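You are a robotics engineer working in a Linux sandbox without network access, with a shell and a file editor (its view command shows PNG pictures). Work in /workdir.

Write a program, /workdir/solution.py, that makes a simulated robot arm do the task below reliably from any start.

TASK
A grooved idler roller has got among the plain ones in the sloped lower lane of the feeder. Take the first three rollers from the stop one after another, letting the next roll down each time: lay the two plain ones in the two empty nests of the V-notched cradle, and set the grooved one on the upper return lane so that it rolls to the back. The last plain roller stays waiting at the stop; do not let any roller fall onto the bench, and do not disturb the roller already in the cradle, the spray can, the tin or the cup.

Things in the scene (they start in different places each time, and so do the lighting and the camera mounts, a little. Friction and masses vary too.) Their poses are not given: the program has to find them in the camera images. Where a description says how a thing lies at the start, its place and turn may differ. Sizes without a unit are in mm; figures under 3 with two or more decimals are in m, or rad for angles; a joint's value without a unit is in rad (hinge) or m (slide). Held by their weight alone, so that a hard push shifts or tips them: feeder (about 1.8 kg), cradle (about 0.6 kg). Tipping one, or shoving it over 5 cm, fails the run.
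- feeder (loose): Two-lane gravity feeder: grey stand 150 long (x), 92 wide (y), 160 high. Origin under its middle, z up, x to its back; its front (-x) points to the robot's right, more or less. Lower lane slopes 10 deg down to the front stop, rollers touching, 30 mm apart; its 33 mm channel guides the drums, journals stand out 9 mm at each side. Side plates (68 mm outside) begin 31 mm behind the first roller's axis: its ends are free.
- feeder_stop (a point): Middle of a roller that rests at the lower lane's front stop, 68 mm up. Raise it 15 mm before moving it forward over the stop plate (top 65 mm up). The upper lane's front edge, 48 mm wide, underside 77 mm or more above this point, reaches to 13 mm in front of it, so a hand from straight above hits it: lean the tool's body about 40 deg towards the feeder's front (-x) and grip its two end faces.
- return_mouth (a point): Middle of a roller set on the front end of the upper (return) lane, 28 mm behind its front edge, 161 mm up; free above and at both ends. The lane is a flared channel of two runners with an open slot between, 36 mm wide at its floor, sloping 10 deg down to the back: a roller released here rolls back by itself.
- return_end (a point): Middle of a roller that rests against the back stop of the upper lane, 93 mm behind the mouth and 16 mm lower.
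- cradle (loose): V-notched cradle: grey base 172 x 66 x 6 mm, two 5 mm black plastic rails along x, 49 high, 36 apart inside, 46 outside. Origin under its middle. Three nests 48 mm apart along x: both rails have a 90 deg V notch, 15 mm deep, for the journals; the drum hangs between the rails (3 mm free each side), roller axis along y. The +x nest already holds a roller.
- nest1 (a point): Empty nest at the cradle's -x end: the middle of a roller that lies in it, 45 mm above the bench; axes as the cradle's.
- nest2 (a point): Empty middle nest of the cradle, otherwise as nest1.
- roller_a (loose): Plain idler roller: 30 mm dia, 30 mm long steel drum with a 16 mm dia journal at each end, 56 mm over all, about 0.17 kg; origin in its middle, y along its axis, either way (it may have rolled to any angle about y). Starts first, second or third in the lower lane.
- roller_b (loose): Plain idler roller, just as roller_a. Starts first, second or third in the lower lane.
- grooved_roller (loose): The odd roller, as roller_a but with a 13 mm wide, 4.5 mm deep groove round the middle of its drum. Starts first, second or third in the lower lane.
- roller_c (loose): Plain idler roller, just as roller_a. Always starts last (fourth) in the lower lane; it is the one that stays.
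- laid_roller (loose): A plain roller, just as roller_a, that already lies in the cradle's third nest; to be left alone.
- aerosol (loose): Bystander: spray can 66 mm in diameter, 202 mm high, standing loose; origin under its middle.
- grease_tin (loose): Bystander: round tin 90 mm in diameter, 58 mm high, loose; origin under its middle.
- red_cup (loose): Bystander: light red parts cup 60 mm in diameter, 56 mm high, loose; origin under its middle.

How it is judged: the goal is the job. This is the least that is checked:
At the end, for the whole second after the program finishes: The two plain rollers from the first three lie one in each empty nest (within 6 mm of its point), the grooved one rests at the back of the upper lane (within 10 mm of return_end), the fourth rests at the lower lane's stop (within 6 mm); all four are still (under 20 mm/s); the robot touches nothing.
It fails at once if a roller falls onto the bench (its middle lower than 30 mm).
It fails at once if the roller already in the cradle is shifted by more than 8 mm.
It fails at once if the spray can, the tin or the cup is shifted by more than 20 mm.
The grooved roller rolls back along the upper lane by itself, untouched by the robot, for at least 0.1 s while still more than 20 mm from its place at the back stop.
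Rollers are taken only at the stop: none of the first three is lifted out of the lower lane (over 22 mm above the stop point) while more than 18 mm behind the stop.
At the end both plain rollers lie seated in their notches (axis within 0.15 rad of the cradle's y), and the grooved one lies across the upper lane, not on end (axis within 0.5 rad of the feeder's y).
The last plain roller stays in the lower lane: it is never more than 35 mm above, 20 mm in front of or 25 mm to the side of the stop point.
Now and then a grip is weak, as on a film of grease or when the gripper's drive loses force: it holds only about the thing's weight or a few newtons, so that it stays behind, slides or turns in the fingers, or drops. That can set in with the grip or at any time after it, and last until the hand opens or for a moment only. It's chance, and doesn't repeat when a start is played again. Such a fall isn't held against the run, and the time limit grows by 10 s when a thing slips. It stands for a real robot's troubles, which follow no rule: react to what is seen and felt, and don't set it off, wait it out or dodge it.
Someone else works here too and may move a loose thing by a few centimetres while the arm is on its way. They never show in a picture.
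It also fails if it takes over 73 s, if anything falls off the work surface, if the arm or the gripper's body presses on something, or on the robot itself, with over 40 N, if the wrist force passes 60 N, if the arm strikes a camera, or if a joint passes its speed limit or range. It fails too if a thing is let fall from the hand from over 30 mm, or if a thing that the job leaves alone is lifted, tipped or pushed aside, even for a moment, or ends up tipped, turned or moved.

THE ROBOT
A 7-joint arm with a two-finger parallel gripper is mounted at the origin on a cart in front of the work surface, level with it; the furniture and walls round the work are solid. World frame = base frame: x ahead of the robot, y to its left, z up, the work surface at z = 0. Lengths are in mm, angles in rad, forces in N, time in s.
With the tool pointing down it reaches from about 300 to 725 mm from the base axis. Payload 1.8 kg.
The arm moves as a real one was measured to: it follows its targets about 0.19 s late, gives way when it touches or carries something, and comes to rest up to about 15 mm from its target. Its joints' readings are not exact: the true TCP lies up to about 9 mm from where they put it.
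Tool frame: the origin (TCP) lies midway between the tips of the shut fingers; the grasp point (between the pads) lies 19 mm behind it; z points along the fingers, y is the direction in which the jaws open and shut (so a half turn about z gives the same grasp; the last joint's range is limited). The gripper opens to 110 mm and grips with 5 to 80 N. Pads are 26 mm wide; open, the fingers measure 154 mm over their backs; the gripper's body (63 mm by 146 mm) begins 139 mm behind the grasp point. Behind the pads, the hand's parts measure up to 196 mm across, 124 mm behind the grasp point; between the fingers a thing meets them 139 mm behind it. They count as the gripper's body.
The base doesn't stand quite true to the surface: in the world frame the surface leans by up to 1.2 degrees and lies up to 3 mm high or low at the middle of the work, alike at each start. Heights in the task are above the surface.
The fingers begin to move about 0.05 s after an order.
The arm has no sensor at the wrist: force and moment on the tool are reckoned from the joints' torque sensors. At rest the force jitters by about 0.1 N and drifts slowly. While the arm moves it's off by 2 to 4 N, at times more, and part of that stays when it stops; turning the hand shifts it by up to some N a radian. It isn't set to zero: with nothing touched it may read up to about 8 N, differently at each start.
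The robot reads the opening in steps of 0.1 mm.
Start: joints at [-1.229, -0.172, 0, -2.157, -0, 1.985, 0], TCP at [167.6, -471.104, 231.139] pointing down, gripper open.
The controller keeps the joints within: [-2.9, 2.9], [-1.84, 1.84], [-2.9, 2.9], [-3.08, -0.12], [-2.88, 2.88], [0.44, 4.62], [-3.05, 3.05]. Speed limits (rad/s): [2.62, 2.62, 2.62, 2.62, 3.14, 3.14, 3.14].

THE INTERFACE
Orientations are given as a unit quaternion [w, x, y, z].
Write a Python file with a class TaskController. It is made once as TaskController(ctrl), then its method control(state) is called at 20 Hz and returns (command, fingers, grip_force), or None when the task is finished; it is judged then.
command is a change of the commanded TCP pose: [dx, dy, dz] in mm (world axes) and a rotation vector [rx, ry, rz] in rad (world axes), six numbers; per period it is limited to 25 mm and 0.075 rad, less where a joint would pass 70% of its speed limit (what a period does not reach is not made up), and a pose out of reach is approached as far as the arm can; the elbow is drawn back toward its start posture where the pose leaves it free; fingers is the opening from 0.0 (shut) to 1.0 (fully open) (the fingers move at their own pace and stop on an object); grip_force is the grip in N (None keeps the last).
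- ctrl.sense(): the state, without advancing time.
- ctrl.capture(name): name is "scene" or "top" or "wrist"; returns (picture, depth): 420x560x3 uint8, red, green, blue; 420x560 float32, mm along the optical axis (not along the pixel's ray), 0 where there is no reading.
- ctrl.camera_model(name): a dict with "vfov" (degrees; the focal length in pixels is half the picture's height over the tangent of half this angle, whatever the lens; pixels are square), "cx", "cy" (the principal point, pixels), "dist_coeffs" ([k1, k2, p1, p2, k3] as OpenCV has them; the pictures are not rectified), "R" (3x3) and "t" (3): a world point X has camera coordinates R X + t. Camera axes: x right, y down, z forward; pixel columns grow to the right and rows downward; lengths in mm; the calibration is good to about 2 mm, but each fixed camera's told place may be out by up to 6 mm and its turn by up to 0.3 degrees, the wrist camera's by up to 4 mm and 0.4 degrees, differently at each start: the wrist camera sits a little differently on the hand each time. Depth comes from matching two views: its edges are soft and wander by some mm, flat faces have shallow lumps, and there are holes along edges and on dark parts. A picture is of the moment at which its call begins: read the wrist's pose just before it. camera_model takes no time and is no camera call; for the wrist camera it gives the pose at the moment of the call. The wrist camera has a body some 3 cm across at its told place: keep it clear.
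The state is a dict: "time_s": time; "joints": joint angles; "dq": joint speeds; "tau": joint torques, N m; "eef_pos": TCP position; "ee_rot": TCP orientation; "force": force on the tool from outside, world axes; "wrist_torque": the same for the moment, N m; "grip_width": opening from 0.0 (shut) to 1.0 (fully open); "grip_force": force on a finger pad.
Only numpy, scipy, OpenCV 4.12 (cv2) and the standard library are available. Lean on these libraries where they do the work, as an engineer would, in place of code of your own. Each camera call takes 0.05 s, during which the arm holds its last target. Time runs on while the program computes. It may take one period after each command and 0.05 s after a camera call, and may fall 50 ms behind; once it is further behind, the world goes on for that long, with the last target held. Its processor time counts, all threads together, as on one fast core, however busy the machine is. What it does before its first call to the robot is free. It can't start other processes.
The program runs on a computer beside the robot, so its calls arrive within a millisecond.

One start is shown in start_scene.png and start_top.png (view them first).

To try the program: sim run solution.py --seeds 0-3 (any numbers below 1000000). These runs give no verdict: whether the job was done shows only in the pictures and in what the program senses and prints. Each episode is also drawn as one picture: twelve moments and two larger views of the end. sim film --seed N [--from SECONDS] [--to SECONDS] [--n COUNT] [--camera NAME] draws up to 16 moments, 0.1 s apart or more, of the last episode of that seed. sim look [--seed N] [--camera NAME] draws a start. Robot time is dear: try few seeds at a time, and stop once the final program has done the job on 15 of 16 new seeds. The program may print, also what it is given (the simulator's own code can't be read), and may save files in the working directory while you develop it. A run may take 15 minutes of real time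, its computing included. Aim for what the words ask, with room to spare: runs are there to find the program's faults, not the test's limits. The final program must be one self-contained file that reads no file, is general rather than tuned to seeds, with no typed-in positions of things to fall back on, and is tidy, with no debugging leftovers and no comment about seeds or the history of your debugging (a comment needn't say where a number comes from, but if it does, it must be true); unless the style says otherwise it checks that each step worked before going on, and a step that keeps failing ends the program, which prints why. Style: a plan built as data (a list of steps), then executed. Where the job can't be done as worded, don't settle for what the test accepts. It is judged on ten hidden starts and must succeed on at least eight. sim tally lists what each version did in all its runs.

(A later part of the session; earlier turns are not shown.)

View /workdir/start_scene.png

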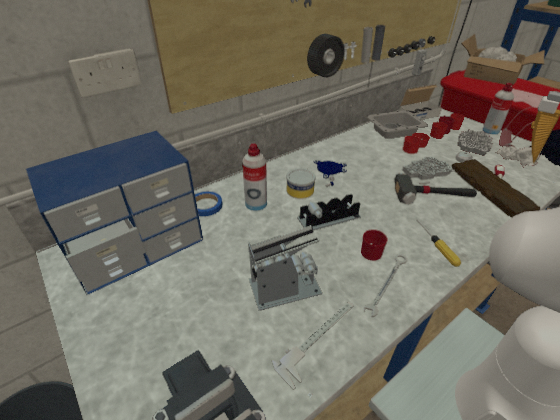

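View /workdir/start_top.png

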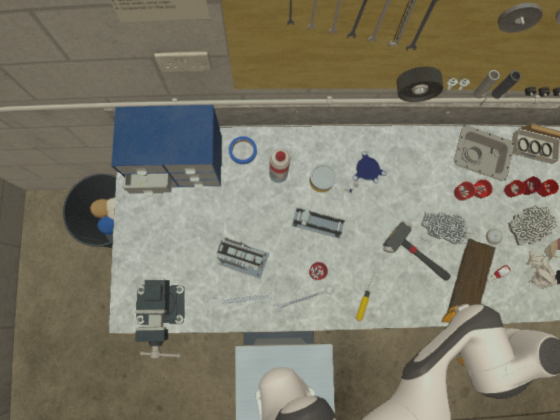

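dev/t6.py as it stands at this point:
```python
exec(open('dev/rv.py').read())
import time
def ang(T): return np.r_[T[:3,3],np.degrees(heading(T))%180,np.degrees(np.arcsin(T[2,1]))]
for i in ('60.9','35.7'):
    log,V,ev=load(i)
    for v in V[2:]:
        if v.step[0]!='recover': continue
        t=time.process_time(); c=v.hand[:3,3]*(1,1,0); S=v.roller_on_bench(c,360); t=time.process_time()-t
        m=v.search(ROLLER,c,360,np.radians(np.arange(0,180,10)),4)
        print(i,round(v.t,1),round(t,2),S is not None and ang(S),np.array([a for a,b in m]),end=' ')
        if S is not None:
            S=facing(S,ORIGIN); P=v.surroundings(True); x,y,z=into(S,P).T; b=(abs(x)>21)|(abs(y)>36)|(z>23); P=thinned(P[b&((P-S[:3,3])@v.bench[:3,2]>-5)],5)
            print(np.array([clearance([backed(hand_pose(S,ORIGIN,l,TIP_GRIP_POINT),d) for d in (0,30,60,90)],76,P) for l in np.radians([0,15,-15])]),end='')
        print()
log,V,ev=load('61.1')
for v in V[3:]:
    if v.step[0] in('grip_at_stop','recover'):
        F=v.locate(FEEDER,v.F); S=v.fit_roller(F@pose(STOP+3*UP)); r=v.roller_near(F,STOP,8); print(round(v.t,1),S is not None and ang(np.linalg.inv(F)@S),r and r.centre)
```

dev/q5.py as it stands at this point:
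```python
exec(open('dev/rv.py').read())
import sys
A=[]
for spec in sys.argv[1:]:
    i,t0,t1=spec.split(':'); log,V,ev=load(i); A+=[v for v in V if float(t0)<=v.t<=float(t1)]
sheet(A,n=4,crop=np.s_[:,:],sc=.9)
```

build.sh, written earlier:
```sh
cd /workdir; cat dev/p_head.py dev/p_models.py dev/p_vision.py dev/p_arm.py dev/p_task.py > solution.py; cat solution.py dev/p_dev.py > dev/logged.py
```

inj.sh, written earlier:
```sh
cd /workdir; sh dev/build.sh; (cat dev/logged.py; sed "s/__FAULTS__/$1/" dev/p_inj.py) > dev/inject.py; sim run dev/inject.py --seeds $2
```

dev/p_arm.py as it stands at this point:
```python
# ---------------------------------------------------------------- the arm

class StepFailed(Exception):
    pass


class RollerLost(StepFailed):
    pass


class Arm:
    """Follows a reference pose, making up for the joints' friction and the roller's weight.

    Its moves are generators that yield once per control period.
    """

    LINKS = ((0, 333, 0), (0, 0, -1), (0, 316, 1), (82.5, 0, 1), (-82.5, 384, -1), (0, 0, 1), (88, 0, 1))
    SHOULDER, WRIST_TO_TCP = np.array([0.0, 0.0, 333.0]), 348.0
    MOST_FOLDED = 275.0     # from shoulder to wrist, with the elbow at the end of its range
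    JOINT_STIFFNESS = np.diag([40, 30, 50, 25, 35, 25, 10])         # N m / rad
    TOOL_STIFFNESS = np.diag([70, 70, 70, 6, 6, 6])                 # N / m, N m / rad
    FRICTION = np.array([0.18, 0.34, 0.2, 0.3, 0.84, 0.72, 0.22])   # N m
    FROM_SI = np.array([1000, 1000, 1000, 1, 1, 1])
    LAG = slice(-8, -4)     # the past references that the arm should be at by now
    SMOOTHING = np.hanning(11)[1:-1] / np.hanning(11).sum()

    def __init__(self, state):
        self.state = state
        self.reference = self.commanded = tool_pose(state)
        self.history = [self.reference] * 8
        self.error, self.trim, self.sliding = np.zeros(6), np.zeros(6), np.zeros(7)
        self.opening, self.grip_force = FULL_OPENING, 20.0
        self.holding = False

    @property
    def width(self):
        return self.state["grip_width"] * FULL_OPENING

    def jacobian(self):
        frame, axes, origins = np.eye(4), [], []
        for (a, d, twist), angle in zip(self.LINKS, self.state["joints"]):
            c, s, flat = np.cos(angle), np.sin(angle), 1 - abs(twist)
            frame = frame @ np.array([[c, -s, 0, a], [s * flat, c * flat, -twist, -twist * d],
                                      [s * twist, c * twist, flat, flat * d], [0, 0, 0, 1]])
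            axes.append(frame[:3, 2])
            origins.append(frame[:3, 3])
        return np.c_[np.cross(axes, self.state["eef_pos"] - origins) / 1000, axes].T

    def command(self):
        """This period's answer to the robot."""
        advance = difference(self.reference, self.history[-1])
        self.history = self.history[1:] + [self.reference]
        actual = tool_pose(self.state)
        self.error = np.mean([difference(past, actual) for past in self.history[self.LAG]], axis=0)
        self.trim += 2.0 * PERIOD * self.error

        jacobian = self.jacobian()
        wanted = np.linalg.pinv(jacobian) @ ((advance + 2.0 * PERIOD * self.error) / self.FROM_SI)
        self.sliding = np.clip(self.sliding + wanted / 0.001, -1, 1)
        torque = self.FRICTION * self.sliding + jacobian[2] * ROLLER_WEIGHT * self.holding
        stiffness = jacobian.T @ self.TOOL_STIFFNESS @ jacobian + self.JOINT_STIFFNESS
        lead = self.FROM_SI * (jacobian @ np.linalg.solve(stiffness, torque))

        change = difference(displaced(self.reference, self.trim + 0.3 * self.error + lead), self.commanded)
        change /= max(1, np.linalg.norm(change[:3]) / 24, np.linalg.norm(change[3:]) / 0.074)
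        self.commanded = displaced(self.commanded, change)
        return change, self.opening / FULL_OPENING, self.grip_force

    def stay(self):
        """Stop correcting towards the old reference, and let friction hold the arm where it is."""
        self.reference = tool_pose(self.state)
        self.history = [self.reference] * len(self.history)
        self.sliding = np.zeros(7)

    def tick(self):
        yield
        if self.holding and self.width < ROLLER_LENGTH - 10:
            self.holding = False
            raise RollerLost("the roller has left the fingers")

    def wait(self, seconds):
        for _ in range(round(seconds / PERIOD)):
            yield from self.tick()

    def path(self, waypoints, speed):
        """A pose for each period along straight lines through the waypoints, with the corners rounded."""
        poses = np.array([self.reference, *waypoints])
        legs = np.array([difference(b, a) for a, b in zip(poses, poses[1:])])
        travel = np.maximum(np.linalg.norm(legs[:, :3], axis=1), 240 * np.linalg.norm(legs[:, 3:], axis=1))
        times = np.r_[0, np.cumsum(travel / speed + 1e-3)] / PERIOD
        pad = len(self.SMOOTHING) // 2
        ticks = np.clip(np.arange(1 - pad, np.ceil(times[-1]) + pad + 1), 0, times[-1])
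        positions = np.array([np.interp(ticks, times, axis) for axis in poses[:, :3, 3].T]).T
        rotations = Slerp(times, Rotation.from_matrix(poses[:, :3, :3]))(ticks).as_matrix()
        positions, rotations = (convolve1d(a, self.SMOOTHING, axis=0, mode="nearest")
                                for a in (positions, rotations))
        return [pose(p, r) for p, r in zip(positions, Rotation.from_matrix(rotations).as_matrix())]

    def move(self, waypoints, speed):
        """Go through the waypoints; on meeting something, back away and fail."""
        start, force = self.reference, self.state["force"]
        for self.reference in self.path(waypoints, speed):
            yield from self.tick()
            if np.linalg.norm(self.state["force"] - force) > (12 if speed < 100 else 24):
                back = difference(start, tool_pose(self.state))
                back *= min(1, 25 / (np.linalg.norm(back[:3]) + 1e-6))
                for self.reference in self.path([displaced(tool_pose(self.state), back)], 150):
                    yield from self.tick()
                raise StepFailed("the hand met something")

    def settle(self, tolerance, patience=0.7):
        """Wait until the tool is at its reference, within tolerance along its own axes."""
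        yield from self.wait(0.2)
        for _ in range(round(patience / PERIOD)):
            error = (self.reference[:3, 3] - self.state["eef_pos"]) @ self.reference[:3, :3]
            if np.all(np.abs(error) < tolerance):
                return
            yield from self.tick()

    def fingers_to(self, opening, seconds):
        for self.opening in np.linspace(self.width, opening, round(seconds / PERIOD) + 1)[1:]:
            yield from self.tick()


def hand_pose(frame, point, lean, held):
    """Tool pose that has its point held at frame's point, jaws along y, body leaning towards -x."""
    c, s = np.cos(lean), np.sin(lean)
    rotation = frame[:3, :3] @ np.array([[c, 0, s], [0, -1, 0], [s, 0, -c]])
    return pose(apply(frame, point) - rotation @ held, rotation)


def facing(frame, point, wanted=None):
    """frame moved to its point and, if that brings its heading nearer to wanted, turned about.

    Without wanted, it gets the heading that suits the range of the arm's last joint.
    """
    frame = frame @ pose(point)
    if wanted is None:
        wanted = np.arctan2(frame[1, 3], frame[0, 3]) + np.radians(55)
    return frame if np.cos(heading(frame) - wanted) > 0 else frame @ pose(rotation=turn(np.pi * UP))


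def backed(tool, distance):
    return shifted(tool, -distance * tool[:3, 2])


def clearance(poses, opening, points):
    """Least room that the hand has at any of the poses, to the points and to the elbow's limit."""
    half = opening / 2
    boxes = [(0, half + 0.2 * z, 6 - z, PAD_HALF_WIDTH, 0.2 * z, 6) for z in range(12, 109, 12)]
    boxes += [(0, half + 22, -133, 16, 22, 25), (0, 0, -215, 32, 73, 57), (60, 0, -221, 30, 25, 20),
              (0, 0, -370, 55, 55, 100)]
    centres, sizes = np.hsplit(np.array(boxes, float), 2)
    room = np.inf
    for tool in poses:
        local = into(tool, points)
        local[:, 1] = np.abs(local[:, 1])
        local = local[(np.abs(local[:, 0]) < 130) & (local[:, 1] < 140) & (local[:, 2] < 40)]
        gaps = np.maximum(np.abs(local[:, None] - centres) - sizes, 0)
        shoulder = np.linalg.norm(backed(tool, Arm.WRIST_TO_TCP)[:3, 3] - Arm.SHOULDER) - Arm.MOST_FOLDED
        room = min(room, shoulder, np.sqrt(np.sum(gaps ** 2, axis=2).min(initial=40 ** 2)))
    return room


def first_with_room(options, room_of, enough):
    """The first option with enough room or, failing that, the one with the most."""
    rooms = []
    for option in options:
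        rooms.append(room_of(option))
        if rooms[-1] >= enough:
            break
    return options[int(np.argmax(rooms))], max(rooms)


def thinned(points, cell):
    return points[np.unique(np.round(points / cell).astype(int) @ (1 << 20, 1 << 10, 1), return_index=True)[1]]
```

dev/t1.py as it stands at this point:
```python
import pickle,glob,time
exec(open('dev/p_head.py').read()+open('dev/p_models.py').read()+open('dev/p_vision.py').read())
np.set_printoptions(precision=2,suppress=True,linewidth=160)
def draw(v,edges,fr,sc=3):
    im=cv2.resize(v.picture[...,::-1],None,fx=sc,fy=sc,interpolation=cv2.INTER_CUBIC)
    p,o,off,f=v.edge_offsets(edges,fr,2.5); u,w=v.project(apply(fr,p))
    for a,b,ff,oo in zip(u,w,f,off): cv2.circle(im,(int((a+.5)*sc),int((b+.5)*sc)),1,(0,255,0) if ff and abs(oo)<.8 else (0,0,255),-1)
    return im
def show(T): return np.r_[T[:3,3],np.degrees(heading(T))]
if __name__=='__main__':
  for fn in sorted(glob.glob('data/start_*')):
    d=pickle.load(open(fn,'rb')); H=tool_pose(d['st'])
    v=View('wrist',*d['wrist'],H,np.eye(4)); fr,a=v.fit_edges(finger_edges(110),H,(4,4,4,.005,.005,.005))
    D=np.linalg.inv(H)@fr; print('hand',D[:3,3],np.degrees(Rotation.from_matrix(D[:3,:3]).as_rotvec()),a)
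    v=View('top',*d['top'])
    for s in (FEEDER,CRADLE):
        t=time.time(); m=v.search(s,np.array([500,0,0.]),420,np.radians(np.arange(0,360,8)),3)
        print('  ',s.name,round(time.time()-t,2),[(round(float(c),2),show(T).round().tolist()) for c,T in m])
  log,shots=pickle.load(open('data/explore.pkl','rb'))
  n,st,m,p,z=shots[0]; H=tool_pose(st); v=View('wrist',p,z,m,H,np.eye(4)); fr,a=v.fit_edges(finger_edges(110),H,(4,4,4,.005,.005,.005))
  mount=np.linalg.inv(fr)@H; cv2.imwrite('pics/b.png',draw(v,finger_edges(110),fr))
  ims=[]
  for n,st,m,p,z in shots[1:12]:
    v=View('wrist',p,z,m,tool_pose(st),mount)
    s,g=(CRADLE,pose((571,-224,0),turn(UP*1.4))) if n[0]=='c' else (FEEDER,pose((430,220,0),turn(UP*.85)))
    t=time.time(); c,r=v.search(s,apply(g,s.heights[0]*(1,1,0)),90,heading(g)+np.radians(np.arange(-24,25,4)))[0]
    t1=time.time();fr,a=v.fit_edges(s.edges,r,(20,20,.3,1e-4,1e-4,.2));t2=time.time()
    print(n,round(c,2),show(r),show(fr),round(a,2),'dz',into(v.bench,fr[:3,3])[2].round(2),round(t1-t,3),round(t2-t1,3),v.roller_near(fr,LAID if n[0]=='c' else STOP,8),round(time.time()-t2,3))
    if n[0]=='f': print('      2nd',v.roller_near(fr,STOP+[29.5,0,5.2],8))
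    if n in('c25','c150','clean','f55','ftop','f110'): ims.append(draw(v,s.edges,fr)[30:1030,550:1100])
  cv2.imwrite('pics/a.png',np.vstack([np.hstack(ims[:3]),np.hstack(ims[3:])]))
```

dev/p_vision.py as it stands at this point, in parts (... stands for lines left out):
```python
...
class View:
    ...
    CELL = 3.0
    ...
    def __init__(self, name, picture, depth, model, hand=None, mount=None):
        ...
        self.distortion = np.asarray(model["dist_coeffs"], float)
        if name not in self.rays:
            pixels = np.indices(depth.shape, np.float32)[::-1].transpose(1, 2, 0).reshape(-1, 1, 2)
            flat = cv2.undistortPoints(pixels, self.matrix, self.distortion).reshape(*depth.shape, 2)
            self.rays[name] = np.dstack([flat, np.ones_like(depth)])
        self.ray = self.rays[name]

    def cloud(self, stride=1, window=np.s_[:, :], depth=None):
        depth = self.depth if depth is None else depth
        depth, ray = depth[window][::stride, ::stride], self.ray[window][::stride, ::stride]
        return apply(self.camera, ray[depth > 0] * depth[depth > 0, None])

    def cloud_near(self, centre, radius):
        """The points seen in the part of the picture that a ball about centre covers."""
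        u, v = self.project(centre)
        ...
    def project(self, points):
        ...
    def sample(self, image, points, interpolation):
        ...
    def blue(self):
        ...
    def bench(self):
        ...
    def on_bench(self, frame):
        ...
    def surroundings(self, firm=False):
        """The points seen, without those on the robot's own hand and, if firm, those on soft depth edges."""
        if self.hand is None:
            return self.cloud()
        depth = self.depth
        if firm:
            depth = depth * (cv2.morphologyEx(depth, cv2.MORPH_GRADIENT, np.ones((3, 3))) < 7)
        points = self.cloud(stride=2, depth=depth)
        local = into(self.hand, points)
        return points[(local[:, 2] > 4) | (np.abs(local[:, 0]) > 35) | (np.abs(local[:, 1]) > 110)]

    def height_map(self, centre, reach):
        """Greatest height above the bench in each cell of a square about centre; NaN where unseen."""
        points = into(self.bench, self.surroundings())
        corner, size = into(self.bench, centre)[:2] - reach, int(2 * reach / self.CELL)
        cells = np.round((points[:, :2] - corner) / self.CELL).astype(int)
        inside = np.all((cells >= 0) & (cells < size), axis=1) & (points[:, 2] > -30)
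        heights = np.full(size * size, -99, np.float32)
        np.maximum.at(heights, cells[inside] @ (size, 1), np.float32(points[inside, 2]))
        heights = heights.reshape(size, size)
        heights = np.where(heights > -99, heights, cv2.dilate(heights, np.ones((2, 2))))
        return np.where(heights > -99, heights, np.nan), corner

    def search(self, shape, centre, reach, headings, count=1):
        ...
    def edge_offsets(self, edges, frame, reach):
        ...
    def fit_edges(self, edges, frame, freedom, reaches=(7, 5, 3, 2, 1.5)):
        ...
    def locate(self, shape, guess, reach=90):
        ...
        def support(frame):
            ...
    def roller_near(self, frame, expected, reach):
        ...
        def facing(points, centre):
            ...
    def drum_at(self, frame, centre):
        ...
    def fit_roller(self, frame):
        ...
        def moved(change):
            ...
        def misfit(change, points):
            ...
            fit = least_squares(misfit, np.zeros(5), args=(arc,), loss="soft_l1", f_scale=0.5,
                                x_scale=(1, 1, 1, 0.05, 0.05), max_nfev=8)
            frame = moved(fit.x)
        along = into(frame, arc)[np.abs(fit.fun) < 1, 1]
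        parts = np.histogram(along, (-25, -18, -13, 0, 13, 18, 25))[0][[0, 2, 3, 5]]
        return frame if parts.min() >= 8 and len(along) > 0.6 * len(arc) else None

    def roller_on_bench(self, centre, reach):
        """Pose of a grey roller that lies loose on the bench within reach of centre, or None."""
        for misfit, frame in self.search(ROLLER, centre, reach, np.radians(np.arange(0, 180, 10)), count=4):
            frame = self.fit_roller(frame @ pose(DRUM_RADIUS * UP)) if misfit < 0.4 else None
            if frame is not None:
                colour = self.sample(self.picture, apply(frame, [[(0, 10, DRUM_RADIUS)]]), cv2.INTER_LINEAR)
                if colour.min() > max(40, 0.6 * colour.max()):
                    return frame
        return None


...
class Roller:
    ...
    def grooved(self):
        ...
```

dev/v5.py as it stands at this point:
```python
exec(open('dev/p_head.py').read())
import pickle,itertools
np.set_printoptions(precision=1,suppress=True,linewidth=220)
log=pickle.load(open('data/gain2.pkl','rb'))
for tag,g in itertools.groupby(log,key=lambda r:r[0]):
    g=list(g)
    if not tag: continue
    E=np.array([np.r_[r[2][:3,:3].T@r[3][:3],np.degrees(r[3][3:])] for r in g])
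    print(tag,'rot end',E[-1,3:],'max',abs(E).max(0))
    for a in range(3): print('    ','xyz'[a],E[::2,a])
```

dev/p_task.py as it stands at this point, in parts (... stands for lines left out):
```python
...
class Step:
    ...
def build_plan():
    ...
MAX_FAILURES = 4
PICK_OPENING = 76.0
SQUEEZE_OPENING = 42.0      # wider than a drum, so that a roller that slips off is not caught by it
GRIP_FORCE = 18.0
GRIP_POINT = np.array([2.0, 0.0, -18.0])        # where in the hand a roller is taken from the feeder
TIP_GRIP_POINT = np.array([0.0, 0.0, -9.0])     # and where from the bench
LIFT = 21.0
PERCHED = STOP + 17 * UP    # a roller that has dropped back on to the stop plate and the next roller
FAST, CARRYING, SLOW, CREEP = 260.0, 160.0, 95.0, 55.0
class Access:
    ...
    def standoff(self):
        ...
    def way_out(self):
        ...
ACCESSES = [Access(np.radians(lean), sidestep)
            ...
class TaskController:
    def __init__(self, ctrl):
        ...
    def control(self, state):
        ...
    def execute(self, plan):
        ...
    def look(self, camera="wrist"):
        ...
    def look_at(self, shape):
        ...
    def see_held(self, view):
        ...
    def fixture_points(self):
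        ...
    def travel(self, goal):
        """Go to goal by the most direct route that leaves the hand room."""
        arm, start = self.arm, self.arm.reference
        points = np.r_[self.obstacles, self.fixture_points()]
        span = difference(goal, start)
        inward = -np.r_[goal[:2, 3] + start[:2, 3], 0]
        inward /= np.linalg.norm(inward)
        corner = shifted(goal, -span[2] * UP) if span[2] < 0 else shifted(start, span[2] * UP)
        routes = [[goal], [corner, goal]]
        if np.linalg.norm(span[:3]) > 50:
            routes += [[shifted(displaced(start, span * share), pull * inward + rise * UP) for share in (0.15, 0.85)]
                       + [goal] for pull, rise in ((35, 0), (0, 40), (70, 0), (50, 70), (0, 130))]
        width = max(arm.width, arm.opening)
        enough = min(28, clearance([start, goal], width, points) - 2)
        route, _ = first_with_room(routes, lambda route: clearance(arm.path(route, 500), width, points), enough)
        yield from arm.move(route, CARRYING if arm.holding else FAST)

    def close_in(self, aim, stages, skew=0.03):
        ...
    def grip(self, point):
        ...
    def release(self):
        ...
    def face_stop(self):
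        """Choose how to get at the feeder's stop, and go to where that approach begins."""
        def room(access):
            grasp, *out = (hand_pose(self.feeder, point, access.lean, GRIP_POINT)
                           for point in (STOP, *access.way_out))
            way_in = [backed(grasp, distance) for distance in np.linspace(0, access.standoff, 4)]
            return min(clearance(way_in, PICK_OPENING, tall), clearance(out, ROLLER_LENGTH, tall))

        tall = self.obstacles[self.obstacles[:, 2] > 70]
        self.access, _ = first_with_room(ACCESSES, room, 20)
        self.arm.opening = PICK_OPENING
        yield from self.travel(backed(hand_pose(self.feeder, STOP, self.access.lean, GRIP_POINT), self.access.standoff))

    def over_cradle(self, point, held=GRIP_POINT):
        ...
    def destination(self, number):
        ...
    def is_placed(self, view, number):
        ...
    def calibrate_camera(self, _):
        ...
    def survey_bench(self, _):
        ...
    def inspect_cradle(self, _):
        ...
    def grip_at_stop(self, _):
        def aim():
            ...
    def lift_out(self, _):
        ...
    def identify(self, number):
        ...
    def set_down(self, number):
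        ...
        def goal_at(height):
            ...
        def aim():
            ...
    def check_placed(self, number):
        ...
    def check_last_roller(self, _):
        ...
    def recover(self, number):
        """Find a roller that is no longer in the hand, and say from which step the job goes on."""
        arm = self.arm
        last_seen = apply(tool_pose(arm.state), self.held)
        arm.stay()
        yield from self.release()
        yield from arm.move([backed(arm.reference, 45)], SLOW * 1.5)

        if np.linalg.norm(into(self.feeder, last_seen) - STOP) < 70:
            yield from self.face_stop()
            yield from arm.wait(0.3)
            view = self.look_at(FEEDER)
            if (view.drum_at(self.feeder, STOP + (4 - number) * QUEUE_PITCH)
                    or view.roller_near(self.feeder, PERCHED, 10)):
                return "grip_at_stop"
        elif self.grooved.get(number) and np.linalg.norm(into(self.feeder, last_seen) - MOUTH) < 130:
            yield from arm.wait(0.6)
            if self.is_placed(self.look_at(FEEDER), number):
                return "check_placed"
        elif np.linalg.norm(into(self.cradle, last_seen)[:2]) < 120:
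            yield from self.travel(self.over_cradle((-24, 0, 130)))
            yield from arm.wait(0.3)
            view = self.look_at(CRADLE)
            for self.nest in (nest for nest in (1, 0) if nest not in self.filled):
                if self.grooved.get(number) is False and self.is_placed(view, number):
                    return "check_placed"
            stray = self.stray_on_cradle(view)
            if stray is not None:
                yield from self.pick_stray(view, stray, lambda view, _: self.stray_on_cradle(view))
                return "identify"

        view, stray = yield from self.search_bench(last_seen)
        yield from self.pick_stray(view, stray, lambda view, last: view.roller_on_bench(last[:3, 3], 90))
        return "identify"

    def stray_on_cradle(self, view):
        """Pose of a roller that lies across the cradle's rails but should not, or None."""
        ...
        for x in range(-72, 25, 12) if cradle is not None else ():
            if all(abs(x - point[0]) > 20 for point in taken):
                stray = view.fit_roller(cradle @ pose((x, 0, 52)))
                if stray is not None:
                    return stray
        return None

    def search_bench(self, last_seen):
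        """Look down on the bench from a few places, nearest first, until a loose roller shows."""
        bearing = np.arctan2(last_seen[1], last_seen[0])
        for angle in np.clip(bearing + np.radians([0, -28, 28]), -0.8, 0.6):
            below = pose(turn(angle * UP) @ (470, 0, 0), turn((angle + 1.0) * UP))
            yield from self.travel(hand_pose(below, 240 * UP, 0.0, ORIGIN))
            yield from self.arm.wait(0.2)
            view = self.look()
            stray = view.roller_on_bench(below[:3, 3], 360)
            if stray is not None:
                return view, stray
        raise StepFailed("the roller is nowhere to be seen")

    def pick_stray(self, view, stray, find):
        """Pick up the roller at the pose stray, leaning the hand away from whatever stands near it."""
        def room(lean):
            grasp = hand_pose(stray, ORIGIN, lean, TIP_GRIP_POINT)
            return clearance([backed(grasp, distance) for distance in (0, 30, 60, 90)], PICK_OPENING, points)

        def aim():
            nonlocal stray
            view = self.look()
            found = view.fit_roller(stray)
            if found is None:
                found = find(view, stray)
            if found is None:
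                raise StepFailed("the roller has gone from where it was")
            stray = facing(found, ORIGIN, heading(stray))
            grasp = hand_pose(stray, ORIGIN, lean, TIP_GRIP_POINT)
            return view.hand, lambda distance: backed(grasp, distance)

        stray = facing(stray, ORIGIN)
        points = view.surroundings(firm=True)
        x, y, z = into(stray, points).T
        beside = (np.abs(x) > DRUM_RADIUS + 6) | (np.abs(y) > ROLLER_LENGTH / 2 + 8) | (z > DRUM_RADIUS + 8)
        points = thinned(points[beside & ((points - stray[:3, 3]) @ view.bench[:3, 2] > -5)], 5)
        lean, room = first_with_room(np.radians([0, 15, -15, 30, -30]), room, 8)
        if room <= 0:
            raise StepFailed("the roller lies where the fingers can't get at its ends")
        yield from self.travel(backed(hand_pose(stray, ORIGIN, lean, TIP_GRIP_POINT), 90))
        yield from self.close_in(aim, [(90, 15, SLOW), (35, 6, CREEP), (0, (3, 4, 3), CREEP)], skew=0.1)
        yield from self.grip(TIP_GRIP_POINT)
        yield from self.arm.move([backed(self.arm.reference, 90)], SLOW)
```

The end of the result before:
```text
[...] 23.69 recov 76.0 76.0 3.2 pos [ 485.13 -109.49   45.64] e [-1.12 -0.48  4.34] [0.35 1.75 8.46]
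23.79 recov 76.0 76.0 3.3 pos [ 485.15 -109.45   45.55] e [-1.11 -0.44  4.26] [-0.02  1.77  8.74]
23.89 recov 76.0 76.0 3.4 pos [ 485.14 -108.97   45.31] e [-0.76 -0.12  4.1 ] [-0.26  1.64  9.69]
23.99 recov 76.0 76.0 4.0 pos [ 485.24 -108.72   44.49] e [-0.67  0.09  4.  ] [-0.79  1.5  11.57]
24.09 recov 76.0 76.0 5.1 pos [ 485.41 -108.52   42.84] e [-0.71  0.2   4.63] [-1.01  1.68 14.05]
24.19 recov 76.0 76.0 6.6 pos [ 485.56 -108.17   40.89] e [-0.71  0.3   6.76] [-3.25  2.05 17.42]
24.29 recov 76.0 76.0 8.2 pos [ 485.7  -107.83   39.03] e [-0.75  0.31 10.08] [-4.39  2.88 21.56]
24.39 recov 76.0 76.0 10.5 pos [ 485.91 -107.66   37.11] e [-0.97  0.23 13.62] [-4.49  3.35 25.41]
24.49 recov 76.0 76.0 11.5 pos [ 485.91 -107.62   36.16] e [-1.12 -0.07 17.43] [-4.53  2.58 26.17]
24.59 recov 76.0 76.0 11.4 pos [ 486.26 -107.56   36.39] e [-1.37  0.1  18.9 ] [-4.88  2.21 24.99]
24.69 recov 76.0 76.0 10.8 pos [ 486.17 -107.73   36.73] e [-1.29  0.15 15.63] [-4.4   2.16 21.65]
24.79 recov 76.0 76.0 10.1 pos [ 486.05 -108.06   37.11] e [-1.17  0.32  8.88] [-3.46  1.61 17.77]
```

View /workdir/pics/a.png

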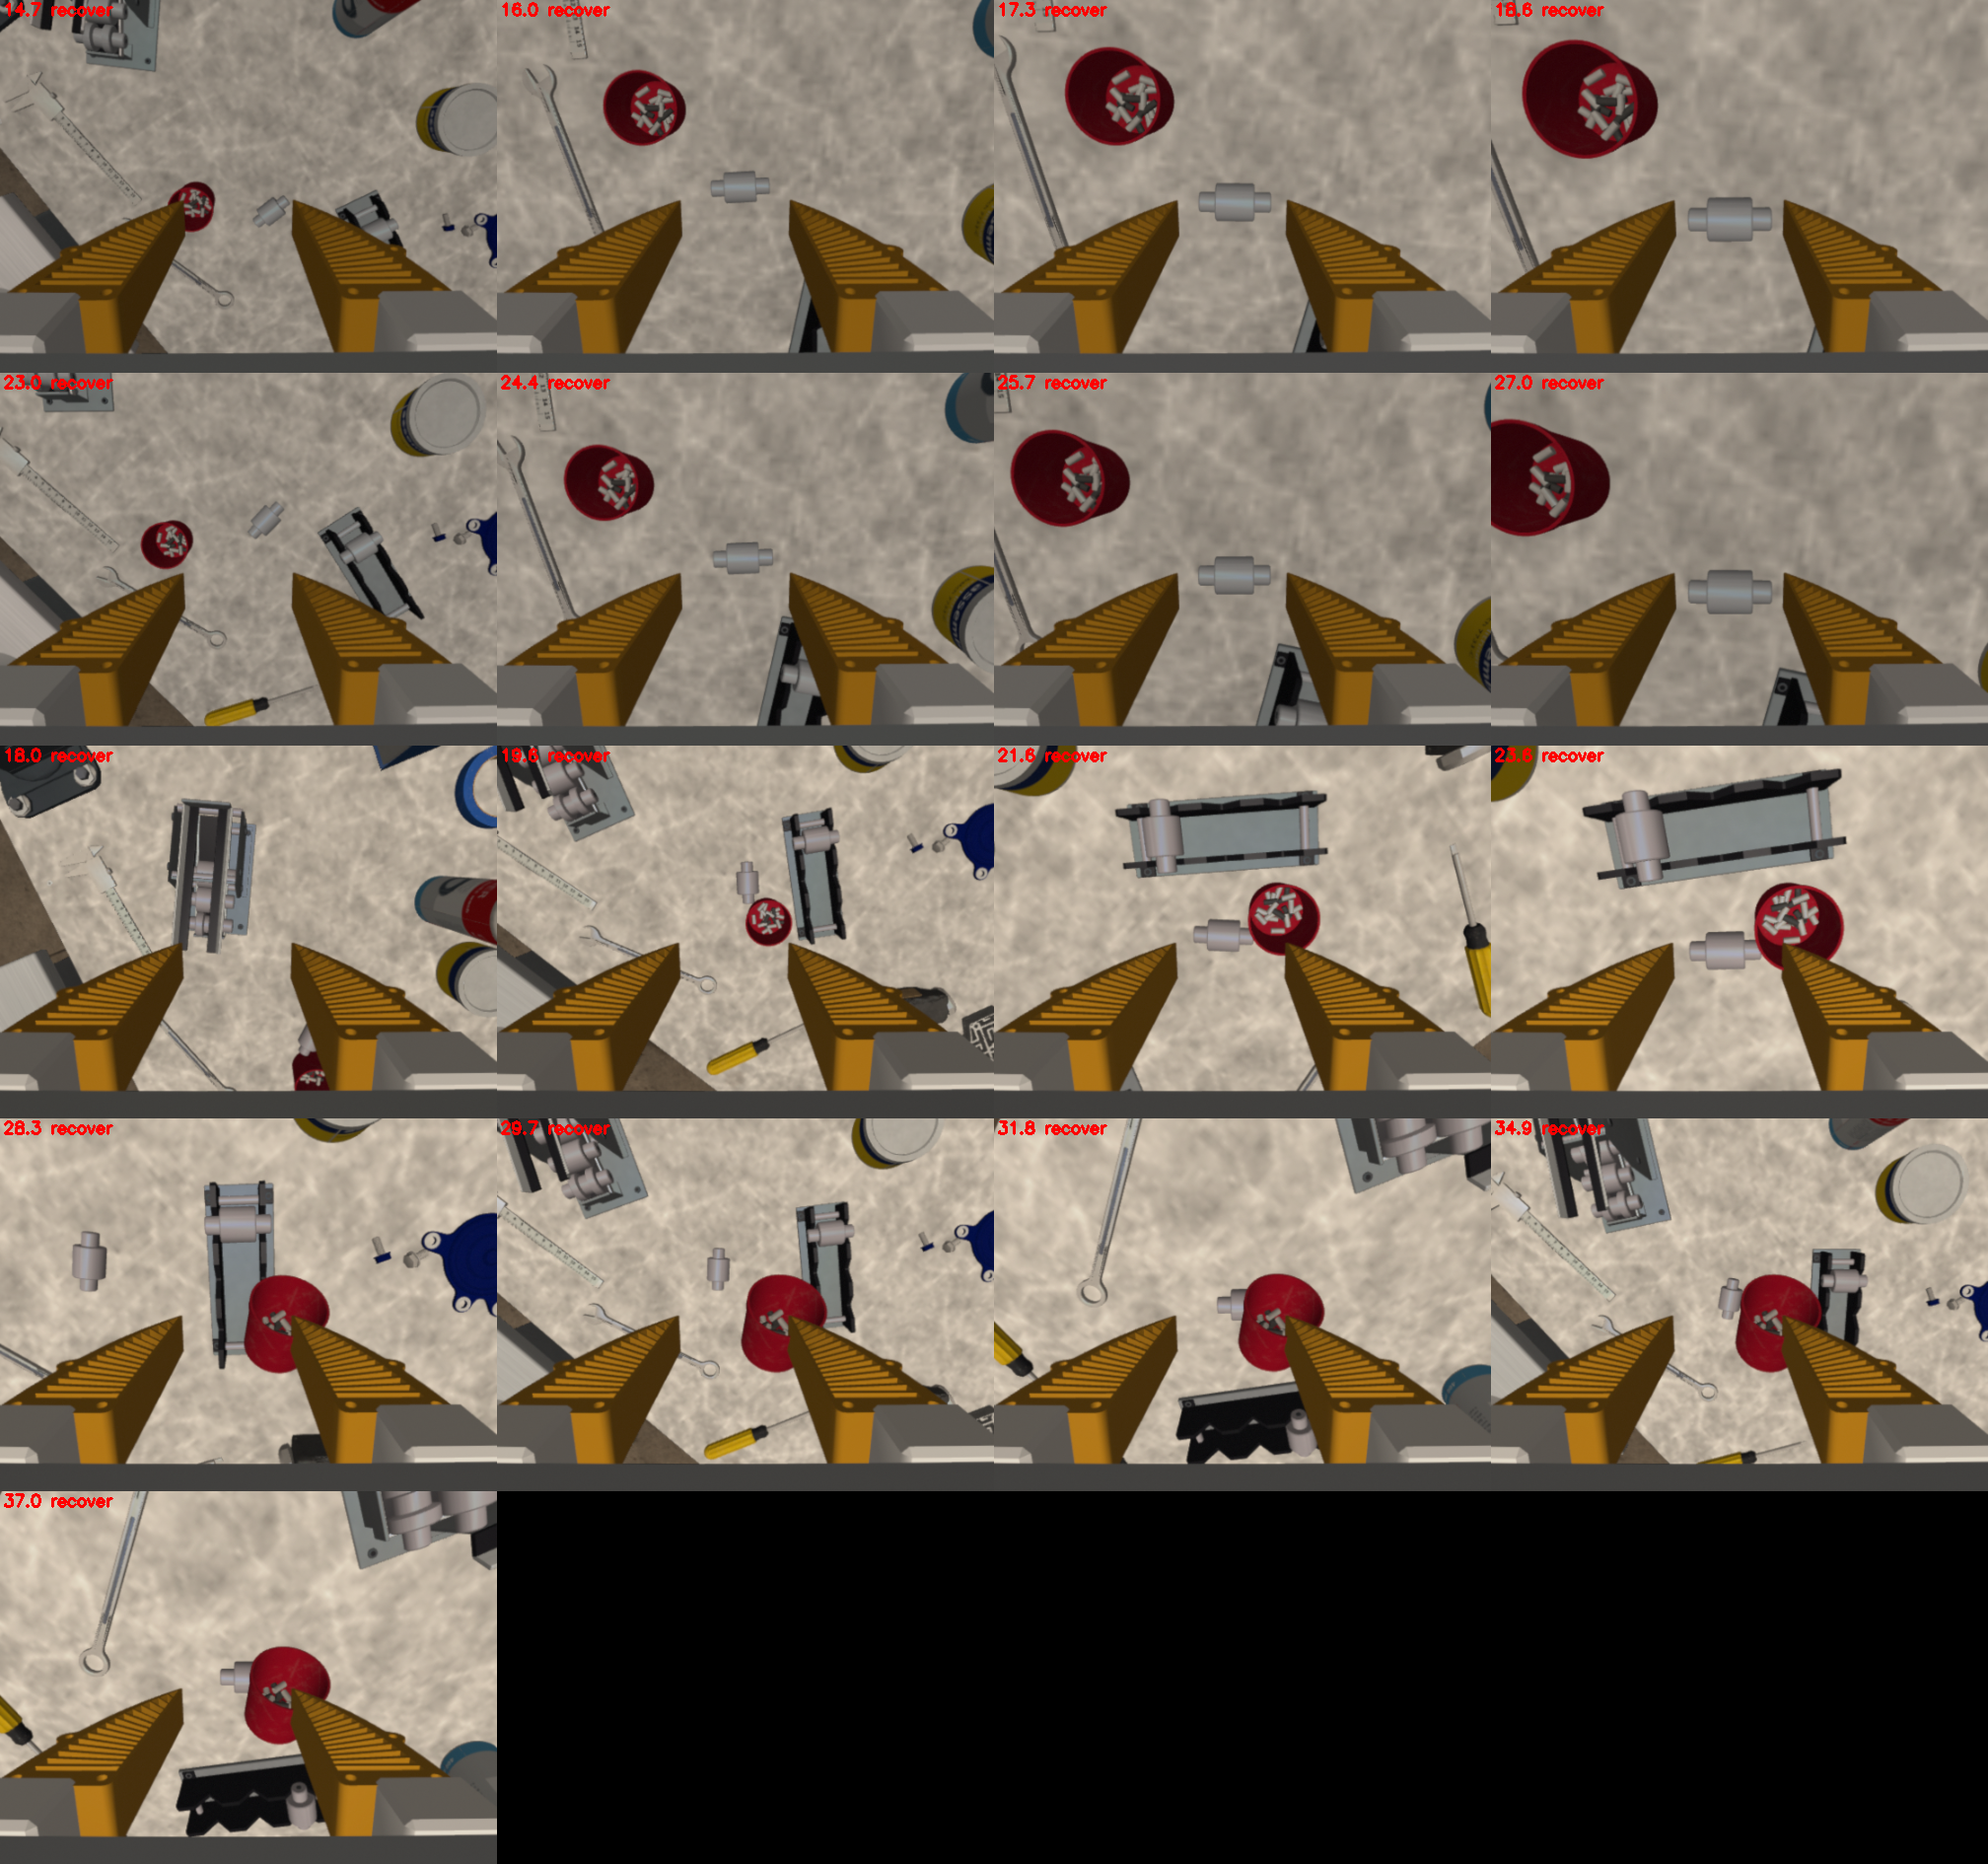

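```bash
cd /workdir; python3 - <<'E'
s=open('dev/p_arm.py').read()
s=s.replace('''        start, force = self.reference, self.state["force"]
''','''        start, force, pad_force = self.reference, self.state["force"], self.state["grip_force"]
''').replace('''            if np.linalg.norm(self.state["force"] - force) > (12 if speed < 100 else 24):
''','''            finger_touches = not self.holding and self.state["grip_force"] > pad_force + 2
            if finger_touches or np.linalg.norm(self.state["force"] - force) > (12 if speed < 100 else 24):
''')
open('dev/p_arm.py','w').write(s)
s=open('dev/p_vision.py').read()
s=s.replace('''    def roller_on_bench(''','''    def things_round(self, roller):
        """Points on whatever stands near the roller at this pose and reaches up to the fingertips."""
        everything, firm = self.surroundings(), self.surroundings(firm=True)
        x, y, _ = into(roller, firm).T
        firm = firm[(np.abs(x) > DRUM_RADIUS + 6) | (np.abs(y) > ROLLER_LENGTH / 2 + 8)]
        level = into(self.bench, roller[:3, 3])[2]
        # Thin walls show only as soft edges, but so does the roller's outline: hence two levels.
        return thinned(np.r_[firm[into(self.bench, firm)[:, 2] > level - 5],
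                             everything[into(self.bench, everything)[:, 2] > level + DRUM_RADIUS + 6]], 4)

    def roller_on_bench(''')
open('dev/p_vision.py','w').write(s)
s=open('dev/p_arm.py').read()
a=s.index("def thinned"); th=s[a:]; open('dev/p_arm.py','w').write(s[:a])
s=open('dev/p_head.py').read(); open('dev/p_head.py','w').write(s+th)

s=open('dev/p_task.py').read()
a=s.index("        elif self.grooved.get(number) and"); b=s.index("    def search_bench")
s=s[:a]+'''        elif self.grooved.get(number) and np.linalg.norm(into(self.feeder, last_seen) - MOUTH) < 130:
            yield from arm.wait(0.6)
            view = self.look_at(FEEDER)
            if self.is_placed(view, number):
                return "check_placed"
            stray = view.roller_among(self.feeder, samples(range(0, 101, 12), [0], lane_floor) + 18 * UP)
        elif np.linalg.norm(into(self.cradle, last_seen)[:2]) < 120:
            yield from self.travel(self.over_cradle((-24, 0, 130)))
            yield from arm.wait(0.3)
            view = self.look_at(CRADLE)
            for self.nest in (nest for nest in (1, 0) if nest not in self.filled):
                if self.grooved.get(number) is False and self.is_placed(view, number):
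                    return "check_placed"
            free = [x for x in range(-72, 25, 12) if all(abs(x - NESTS[nest][0]) > 20 for nest in self.filled)]
            stray = view.roller_among(self.cradle, samples(free, [0], 52))

        if stray is None:
            view, stray = yield from self.search_bench(last_seen)
        yield from self.pick_stray(view, stray)
        return "identify"

'''+s[b:]
s=s.replace("        last_seen = apply(tool_pose(arm.state), self.held)\n","        last_seen, stray = apply(tool_pose(arm.state), self.held), None\n")
s=s.replace("np.radians([0, -28, 28]), -0.8, 0.6)","np.radians([-16, -44, 14]), -0.9, 0.6)")
a=s.index("    def pick_stray")
s=s[:a]+'''    def pick_stray(self, view, stray):
        """Pick up the roller at the pose stray, leaning the hand away from whatever stands near it."""
        def room(lean):
            grasp = hand_pose(stray, ORIGIN, lean, TIP_GRIP_POINT)
            return clearance([backed(grasp, distance) for distance in (0, 30, 60, 90)], PICK_OPENING, points)

        def aim():
            nonlocal stray, points
            view = self.look()
            found = view.fit_roller(stray)
            if found is None:
                found = view.roller_on_bench(stray[:3, 3], 90)
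            if found is None:
                raise StepFailed("the roller has gone from where it was")
            stray = facing(found, ORIGIN, heading(stray))
            points = view.things_round(stray)
            if room(lean) <= 0:
                raise StepFailed("the roller lies where the fingers can't get at its ends")
            grasp = hand_pose(stray, ORIGIN, lean, TIP_GRIP_POINT)
            return view.hand, lambda distance: backed(grasp, distance)

        stray = facing(stray, ORIGIN)
        points = view.things_round(stray)
        lean = first_with_room(np.radians([0, 15, -15, 30, -30]), room, 8)
        yield from self.travel(backed(hand_pose(stray, ORIGIN, lean, TIP_GRIP_POINT), 90))
        yield from self.close_in(aim, [(90, 15, SLOW), (35, 6, CREEP), (0, (3, 4, 3), CREEP)], skew=0.1)
        yield from self.grip(TIP_GRIP_POINT)
        yield from self.arm.move([backed(self.arm.reference, 90)], SLOW)
'''
s=s.replace("route, _ = first_with_room","route = first_with_room").replace("self.access, _ = first_with_room","self.access = first_with_room")
open('dev/p_task.py','w').write(s)
s=open('dev/p_arm.py').read()
s=s.replace("return options[int(np.argmax(rooms))], max(rooms)","return options[int(np.argmax(rooms))]")
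open('dev/p_arm.py','w').write(s)
s=open('dev/p_vision.py').read()
s=s.replace('''    def things_round(''','''    def roller_among(self, frame, places):
        """Pose of a roller that lies roughly along frame's y axis at one of the places, or None."""
        fits = (self.fit_roller(frame @ pose(place)) for place in places)
        return next((fit for fit in fits if fit is not None), None)

    def things_round(''')
open('dev/p_vision.py','w').write(s)
E
sh dev/build.sh; cat > dev/t6.py <<'E'
exec(open('dev/rv.py').read())
for i in ('60.9','35.7'):
    log,V,ev=load(i)
    for v in V[2:]:
        if v.step[0] in('identify','set_down') and v.step[1]==1: r=v.roller_near(v.hand,v.held,14); print(round(v.t,1),'held',r and r.centre)
        if v.step[0]!='recover' or (i=='35.7' and v.t>27): continue
        S=v.roller_on_bench(v.hand[:3,3]*(1,1,0),360)
        if S is None and 'L' in dir(): S=v.fit_roller(L)
        if S is not None:
            L=S=facing(S,ORIGIN); P=v.things_round(S)
            print(i,round(v.t,1),np.array([clearance([backed(hand_pose(S,ORIGIN,l,TIP_GRIP_POINT),d) for d in (0,30,60,90)],76,P) for l in np.radians([0,15,-15,30,-30])]))
E
OMP_NUM_THREADS=1 python3 dev/t6.py
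cat > dev/p_inj.py <<'E'


_Logged=TaskController
FAULTS=__FAULTS__
_rng=np.random.default_rng(1)
class TaskController(_Logged):
    def control(s,st):
        r=super().control(st)
        if r is None: return r
        name,num,dt=FAULTS[s._id]
        if s._step==(name,num) and not hasattr(s,'_t0') and st['time_s']-s._ev[-1][0]>=dt:
            s._t0=st['time_s']; print('inject at',round(s._t0,1),st['eef_pos'].round())
        if hasattr(s,'_t0') and st['time_s']-s._t0<.2: r=(r[0],62/110,r[2])
        return r
    def _jolt(s,T):
        a=_rng.uniform(0,6.28); return T@pose((38*np.cos(a),38*np.sin(a),0),turn(UP*_rng.uniform(-.2,.2)))
    def set_down(s,n):
        if not s.grooved[n] and not s.filled and not hasattr(s,'_j1'): s._j1=1; s.cradle=s._jolt(s.cradle)
        return (yield from super().set_down(n))
    def grip_at_stop(s,n):
        if n==1 and not hasattr(s,'_j2'): s._j2=1; s.feeder=s._jolt(s.feeder)
        return (yield from super().grip_at_stop(n))
E
sh dev/inj.sh "{'60.9':('set_down',2,2.0),'61.1':('set_down',2,4.4),'35.7':('set_down',3,2.6)}" 0,2,3
```

```text
10.9 held [  3.4    0.   -19.47]
60.9 14.7 [0. 0. 0. 0. 0.]
60.9 16.0 [0.   0.   0.   0.   4.18]
60.9 17.3 [0. 0. 0. 0. 0.]
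60.9 18.6 [22.75 10.14 25.36  0.   11.29]
60.9 23.0 [ 0.    0.    0.    0.   24.45]
60.9 24.4 [0.   0.   0.   0.   5.54]
60.9 25.7 [0.   0.   0.84 0.   5.71]
60.9 27.0 [23.05  3.38 29.92  0.   20.47]
29.1 held [ 2.41  0.   -8.3 ]
30.8 held [ 2.18  0.   -8.25]
31.9 held [ 2.21  0.   -8.32]
33.2 held [ 2.13  0.   -8.22]
35.7 19.6 [0. 0. 0. 0. 0.]
35.7 21.6 [0. 0. 0. 0. 0.]
35.7 23.6 [0. 0. 0. 0. 0.]
seed 0: ran (50.72 s, 0.17 s of it while the program computed)
  peaks (forces smoothed over 0.04 s; joint_speed as a share of its limit): {'wrist_N': 3.3, 'joint_speed': 0.34}
  printed:
    inject at 30.0 [440. 232. 185.]
    30.4 s, set_down 2: the roller has left the fingers
    Done: two plain rollers are in the cradle and the grooved one is on the return lane.
    id 60.9 access 26.0 0 grooved [2] looks 32 | calib@0.0 surve@0.1 inspe@0.3 grip_@3.1 lift_@9.7 ident@11.9 set_d@12.0 check@19.9 grip_@20.1 lift_@25.7 ident@27.9 set_d@28.0 recov@30.4 check@32.1 grip_@32.4 lift_@36.9 ident@39.0 set_d@39.1 check@46.5 check@46.6
seed 2: ran (38.71 s, 0.36 s of it while the program computed)
  peaks (forces smoothed over 0.04 s; joint_speed as a share of its limit): {'wrist_N': 4.84, 'joint_speed': 0.5}
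  printed:
    inject at 27.9 [ 508. -269.   87.]
    28.3 s, set_down 2: the roller has left the fingers
    31.2 s, set_down 2: the roller lies where the fingers can't get at its ends
    34.2 s, set_down 2: the roller lies where the fingers can't get at its ends
    37.2 s, set_down 2: the roller lies where the fingers can't get at its ends
    Giving up, because set_down keeps failing: the roller lies where the fingers can't get at its ends
    id 61.1 access 38.0 0 grooved [1] looks 26 | calib@0.0 surve@0.1 inspe@0.3 grip_@2.2 lift_@8.7 ident@11.1 set_d@11.2 check@16.2 grip_@16.4 lift_@21.0 ident@23.4 set_d@23.5 recov@28.4 recov@31.3 recov@34.3
seed 3: ran (50.93 s, 0.33 s of it while the program computed)
  peaks (forces smoothed over 0.04 s; joint_speed as a share of its limit): {'wrist_N': 3.36, 'joint_speed': 0.36}
  printed:
    inject at 40.4 [ 519. -211.   83.]
    40.7 s, set_down 3: the roller has left the fingers
    43.5 s, set_down 3: the roller lies where the fingers can't get at its ends
    46.5 s, set_down 3: the roller lies where the fingers can't get at its ends
    49.5 s, set_down 3: the roller lies where the fingers can't get at its ends
    Giving up, because set_down keeps failing: the roller lies where the fingers can't get at its ends
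    id 35.7 access 38.0 0 grooved [2] looks 35 | calib@0.0 surve@0.1 inspe@0.3 grip_@2.6 lift_@8.6 ident@11.0 set_d@11.1 check@18.0 grip_@18.2 lift_@23.1 ident@25.4 set_d@25.5 check@30.5 grip_@30.7 lift_@35.3 ident@37.6 set_d@37.7 recov@40.8 recov@43.6 recov@46.6
seed 0 drawn, picture: /workdir/pics/film_37_0.png
seed 2 drawn, picture: /workdir/pics/film_37_2.png
seed 3 drawn, picture: /workdir/pics/film_37_3.png
3 run
```

```bash
cd /workdir; python3 - <<'E'
s=open('dev/p_vision.py').read()
a=s.index("        depth = self.depth\n        if firm:"); b=s.index("    def height_map")
s=s[:a]+'''        depth = self.depth[::2, ::2]
        points = apply(self.camera, self.ray[::2, ::2] * depth[..., None])
        x, y, z = into(self.hand, points).transpose(2, 0, 1)
        own = (depth > 0) & (z < 4) & (np.abs(x) < 35) & (np.abs(y) < 110) & (np.abs(y) > 20)
        keep = (depth > 0) & (z > -130) & (cv2.dilate(np.uint8(own), np.ones((9, 9))) == 0)
        if firm:
            keep &= cv2.morphologyEx(self.depth, cv2.MORPH_GRADIENT, np.ones((3, 3)))[::2, ::2] < 7
        return points[keep]

'''+s[b:]
s=s.replace('''window=np.s_[:, :], depth=None):
        depth = self.depth if depth is None else depth
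        depth, ray = depth[window]''','''window=np.s_[:, :]):
        depth, ray = self.depth[window]''')
open('dev/p_vision.py','w').write(s)
E
sh dev/build.sh; python3 dev/q5.py 61.1:25:32 35.7:40:44; cat > dev/t6.py <<'E'
exec(open('dev/rv.py').read())
for i in ('61.1','35.7'):
    log,V,ev=load(i)
    for v in V[2:]:
        if v.step[0]!='recover': continue
        K=v.locate(CRADLE,v.K); S=v.roller_among(K,samples(range(-72,25,12) if i=='61.1' else range(-72,-20,12),[0],52))
        if S is not None:
            S=facing(S,ORIGIN); P=v.things_round(S); D=np.linalg.inv(K)@S
            print(i,round(v.t,1),show(D),np.degrees(D[2,1]).round(),np.array([clearance([backed(hand_pose(S,ORIGIN,l,TIP_GRIP_POINT),d) for d in (0,30,60,90)],76,P) for l in np.radians([0,15,-15,30,-30])]))
E
OMP_NUM_THREADS=1 python3 dev/t6.py; OMP_NUM_THREADS=1 python3 dev/t5.py 60.9 51.6
```

View /workdir/pics/a.png

```text
61.1 30.2 [-0.44 -1.77 45.46 -1.55] -0.0 [ 3.05  0.   18.6  13.32 16.99]
61.1 31.2 [-1.03 -1.98 45.34  0.01] -1.0 [ 0.   10.5   0.   18.03 17.57]
61.1 33.3 [-0.65 -2.23 45.38 -0.55] 0.0 [ 5.13  0.   17.2   0.   16.33]
61.1 34.2 [-0.96 -1.4  45.22 -0.19] -0.0 [ 0.    0.   18.24  0.   16.77]
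61.1 36.3 [-0.77 -1.78 45.54 -1.88] -0.0 [ 0.    0.   18.26  0.   16.7 ]
61.1 37.2 [-0.97 -2.2  45.42 -0.57] -1.0 [ 0.   17.01  0.   16.48 14.82]
35.7 42.7 [-48.39  -0.78  44.93   0.29] 0.0 [ 0.    8.28  0.49 17.71 16.41]
35.7 43.5 [-48.5   -0.9   45.41  -0.61] 0.0 [ 0.    0.   18.43 11.59 17.38]
35.7 45.6 [-48.44  -1.16  45.26   0.58] 1.0 [ 0.    2.61  0.    0.   15.78]
35.7 46.5 [-48.82  -1.6   45.28  -1.3 ] 0.0 [ 0.    0.   17.94 10.29 16.93]
35.7 48.6 [-48.41  -0.96  45.17   0.08] 0.0 [ 0.    0.    1.06 18.76 17.71]
35.7 49.5 [-48.56  -1.37  45.37  -0.13] 0.0 [ 0.    0.   18.01  0.36 16.76]
60.9 widths [(53.5, 18), (53.5, 18), (53.5, 18)]
   39.1 ('identify', 3) spread 0.0 margin 1.06 None
  n 30 min [0.   1.06 0.07 0.69] med [0.   1.29 0.1  0.83] max [0.1  1.59 0.13 1.  ]
51.6 widths [(53.3, 28), (53.3, 28), (53.3, 28)]
   42.5 ('set_down', 3) spread 5.2 margin 1.22 None
   43.4 ('set_down', 3) spread 0.0 margin 1.12 None
   44.7 ('set_down', 3) spread 0.0 margin 1.2 None
  n 29 min [0.   1.1  0.07 0.55] med [0.   1.26 0.09 0.83] max [5.19 1.66 0.11 0.98]
```

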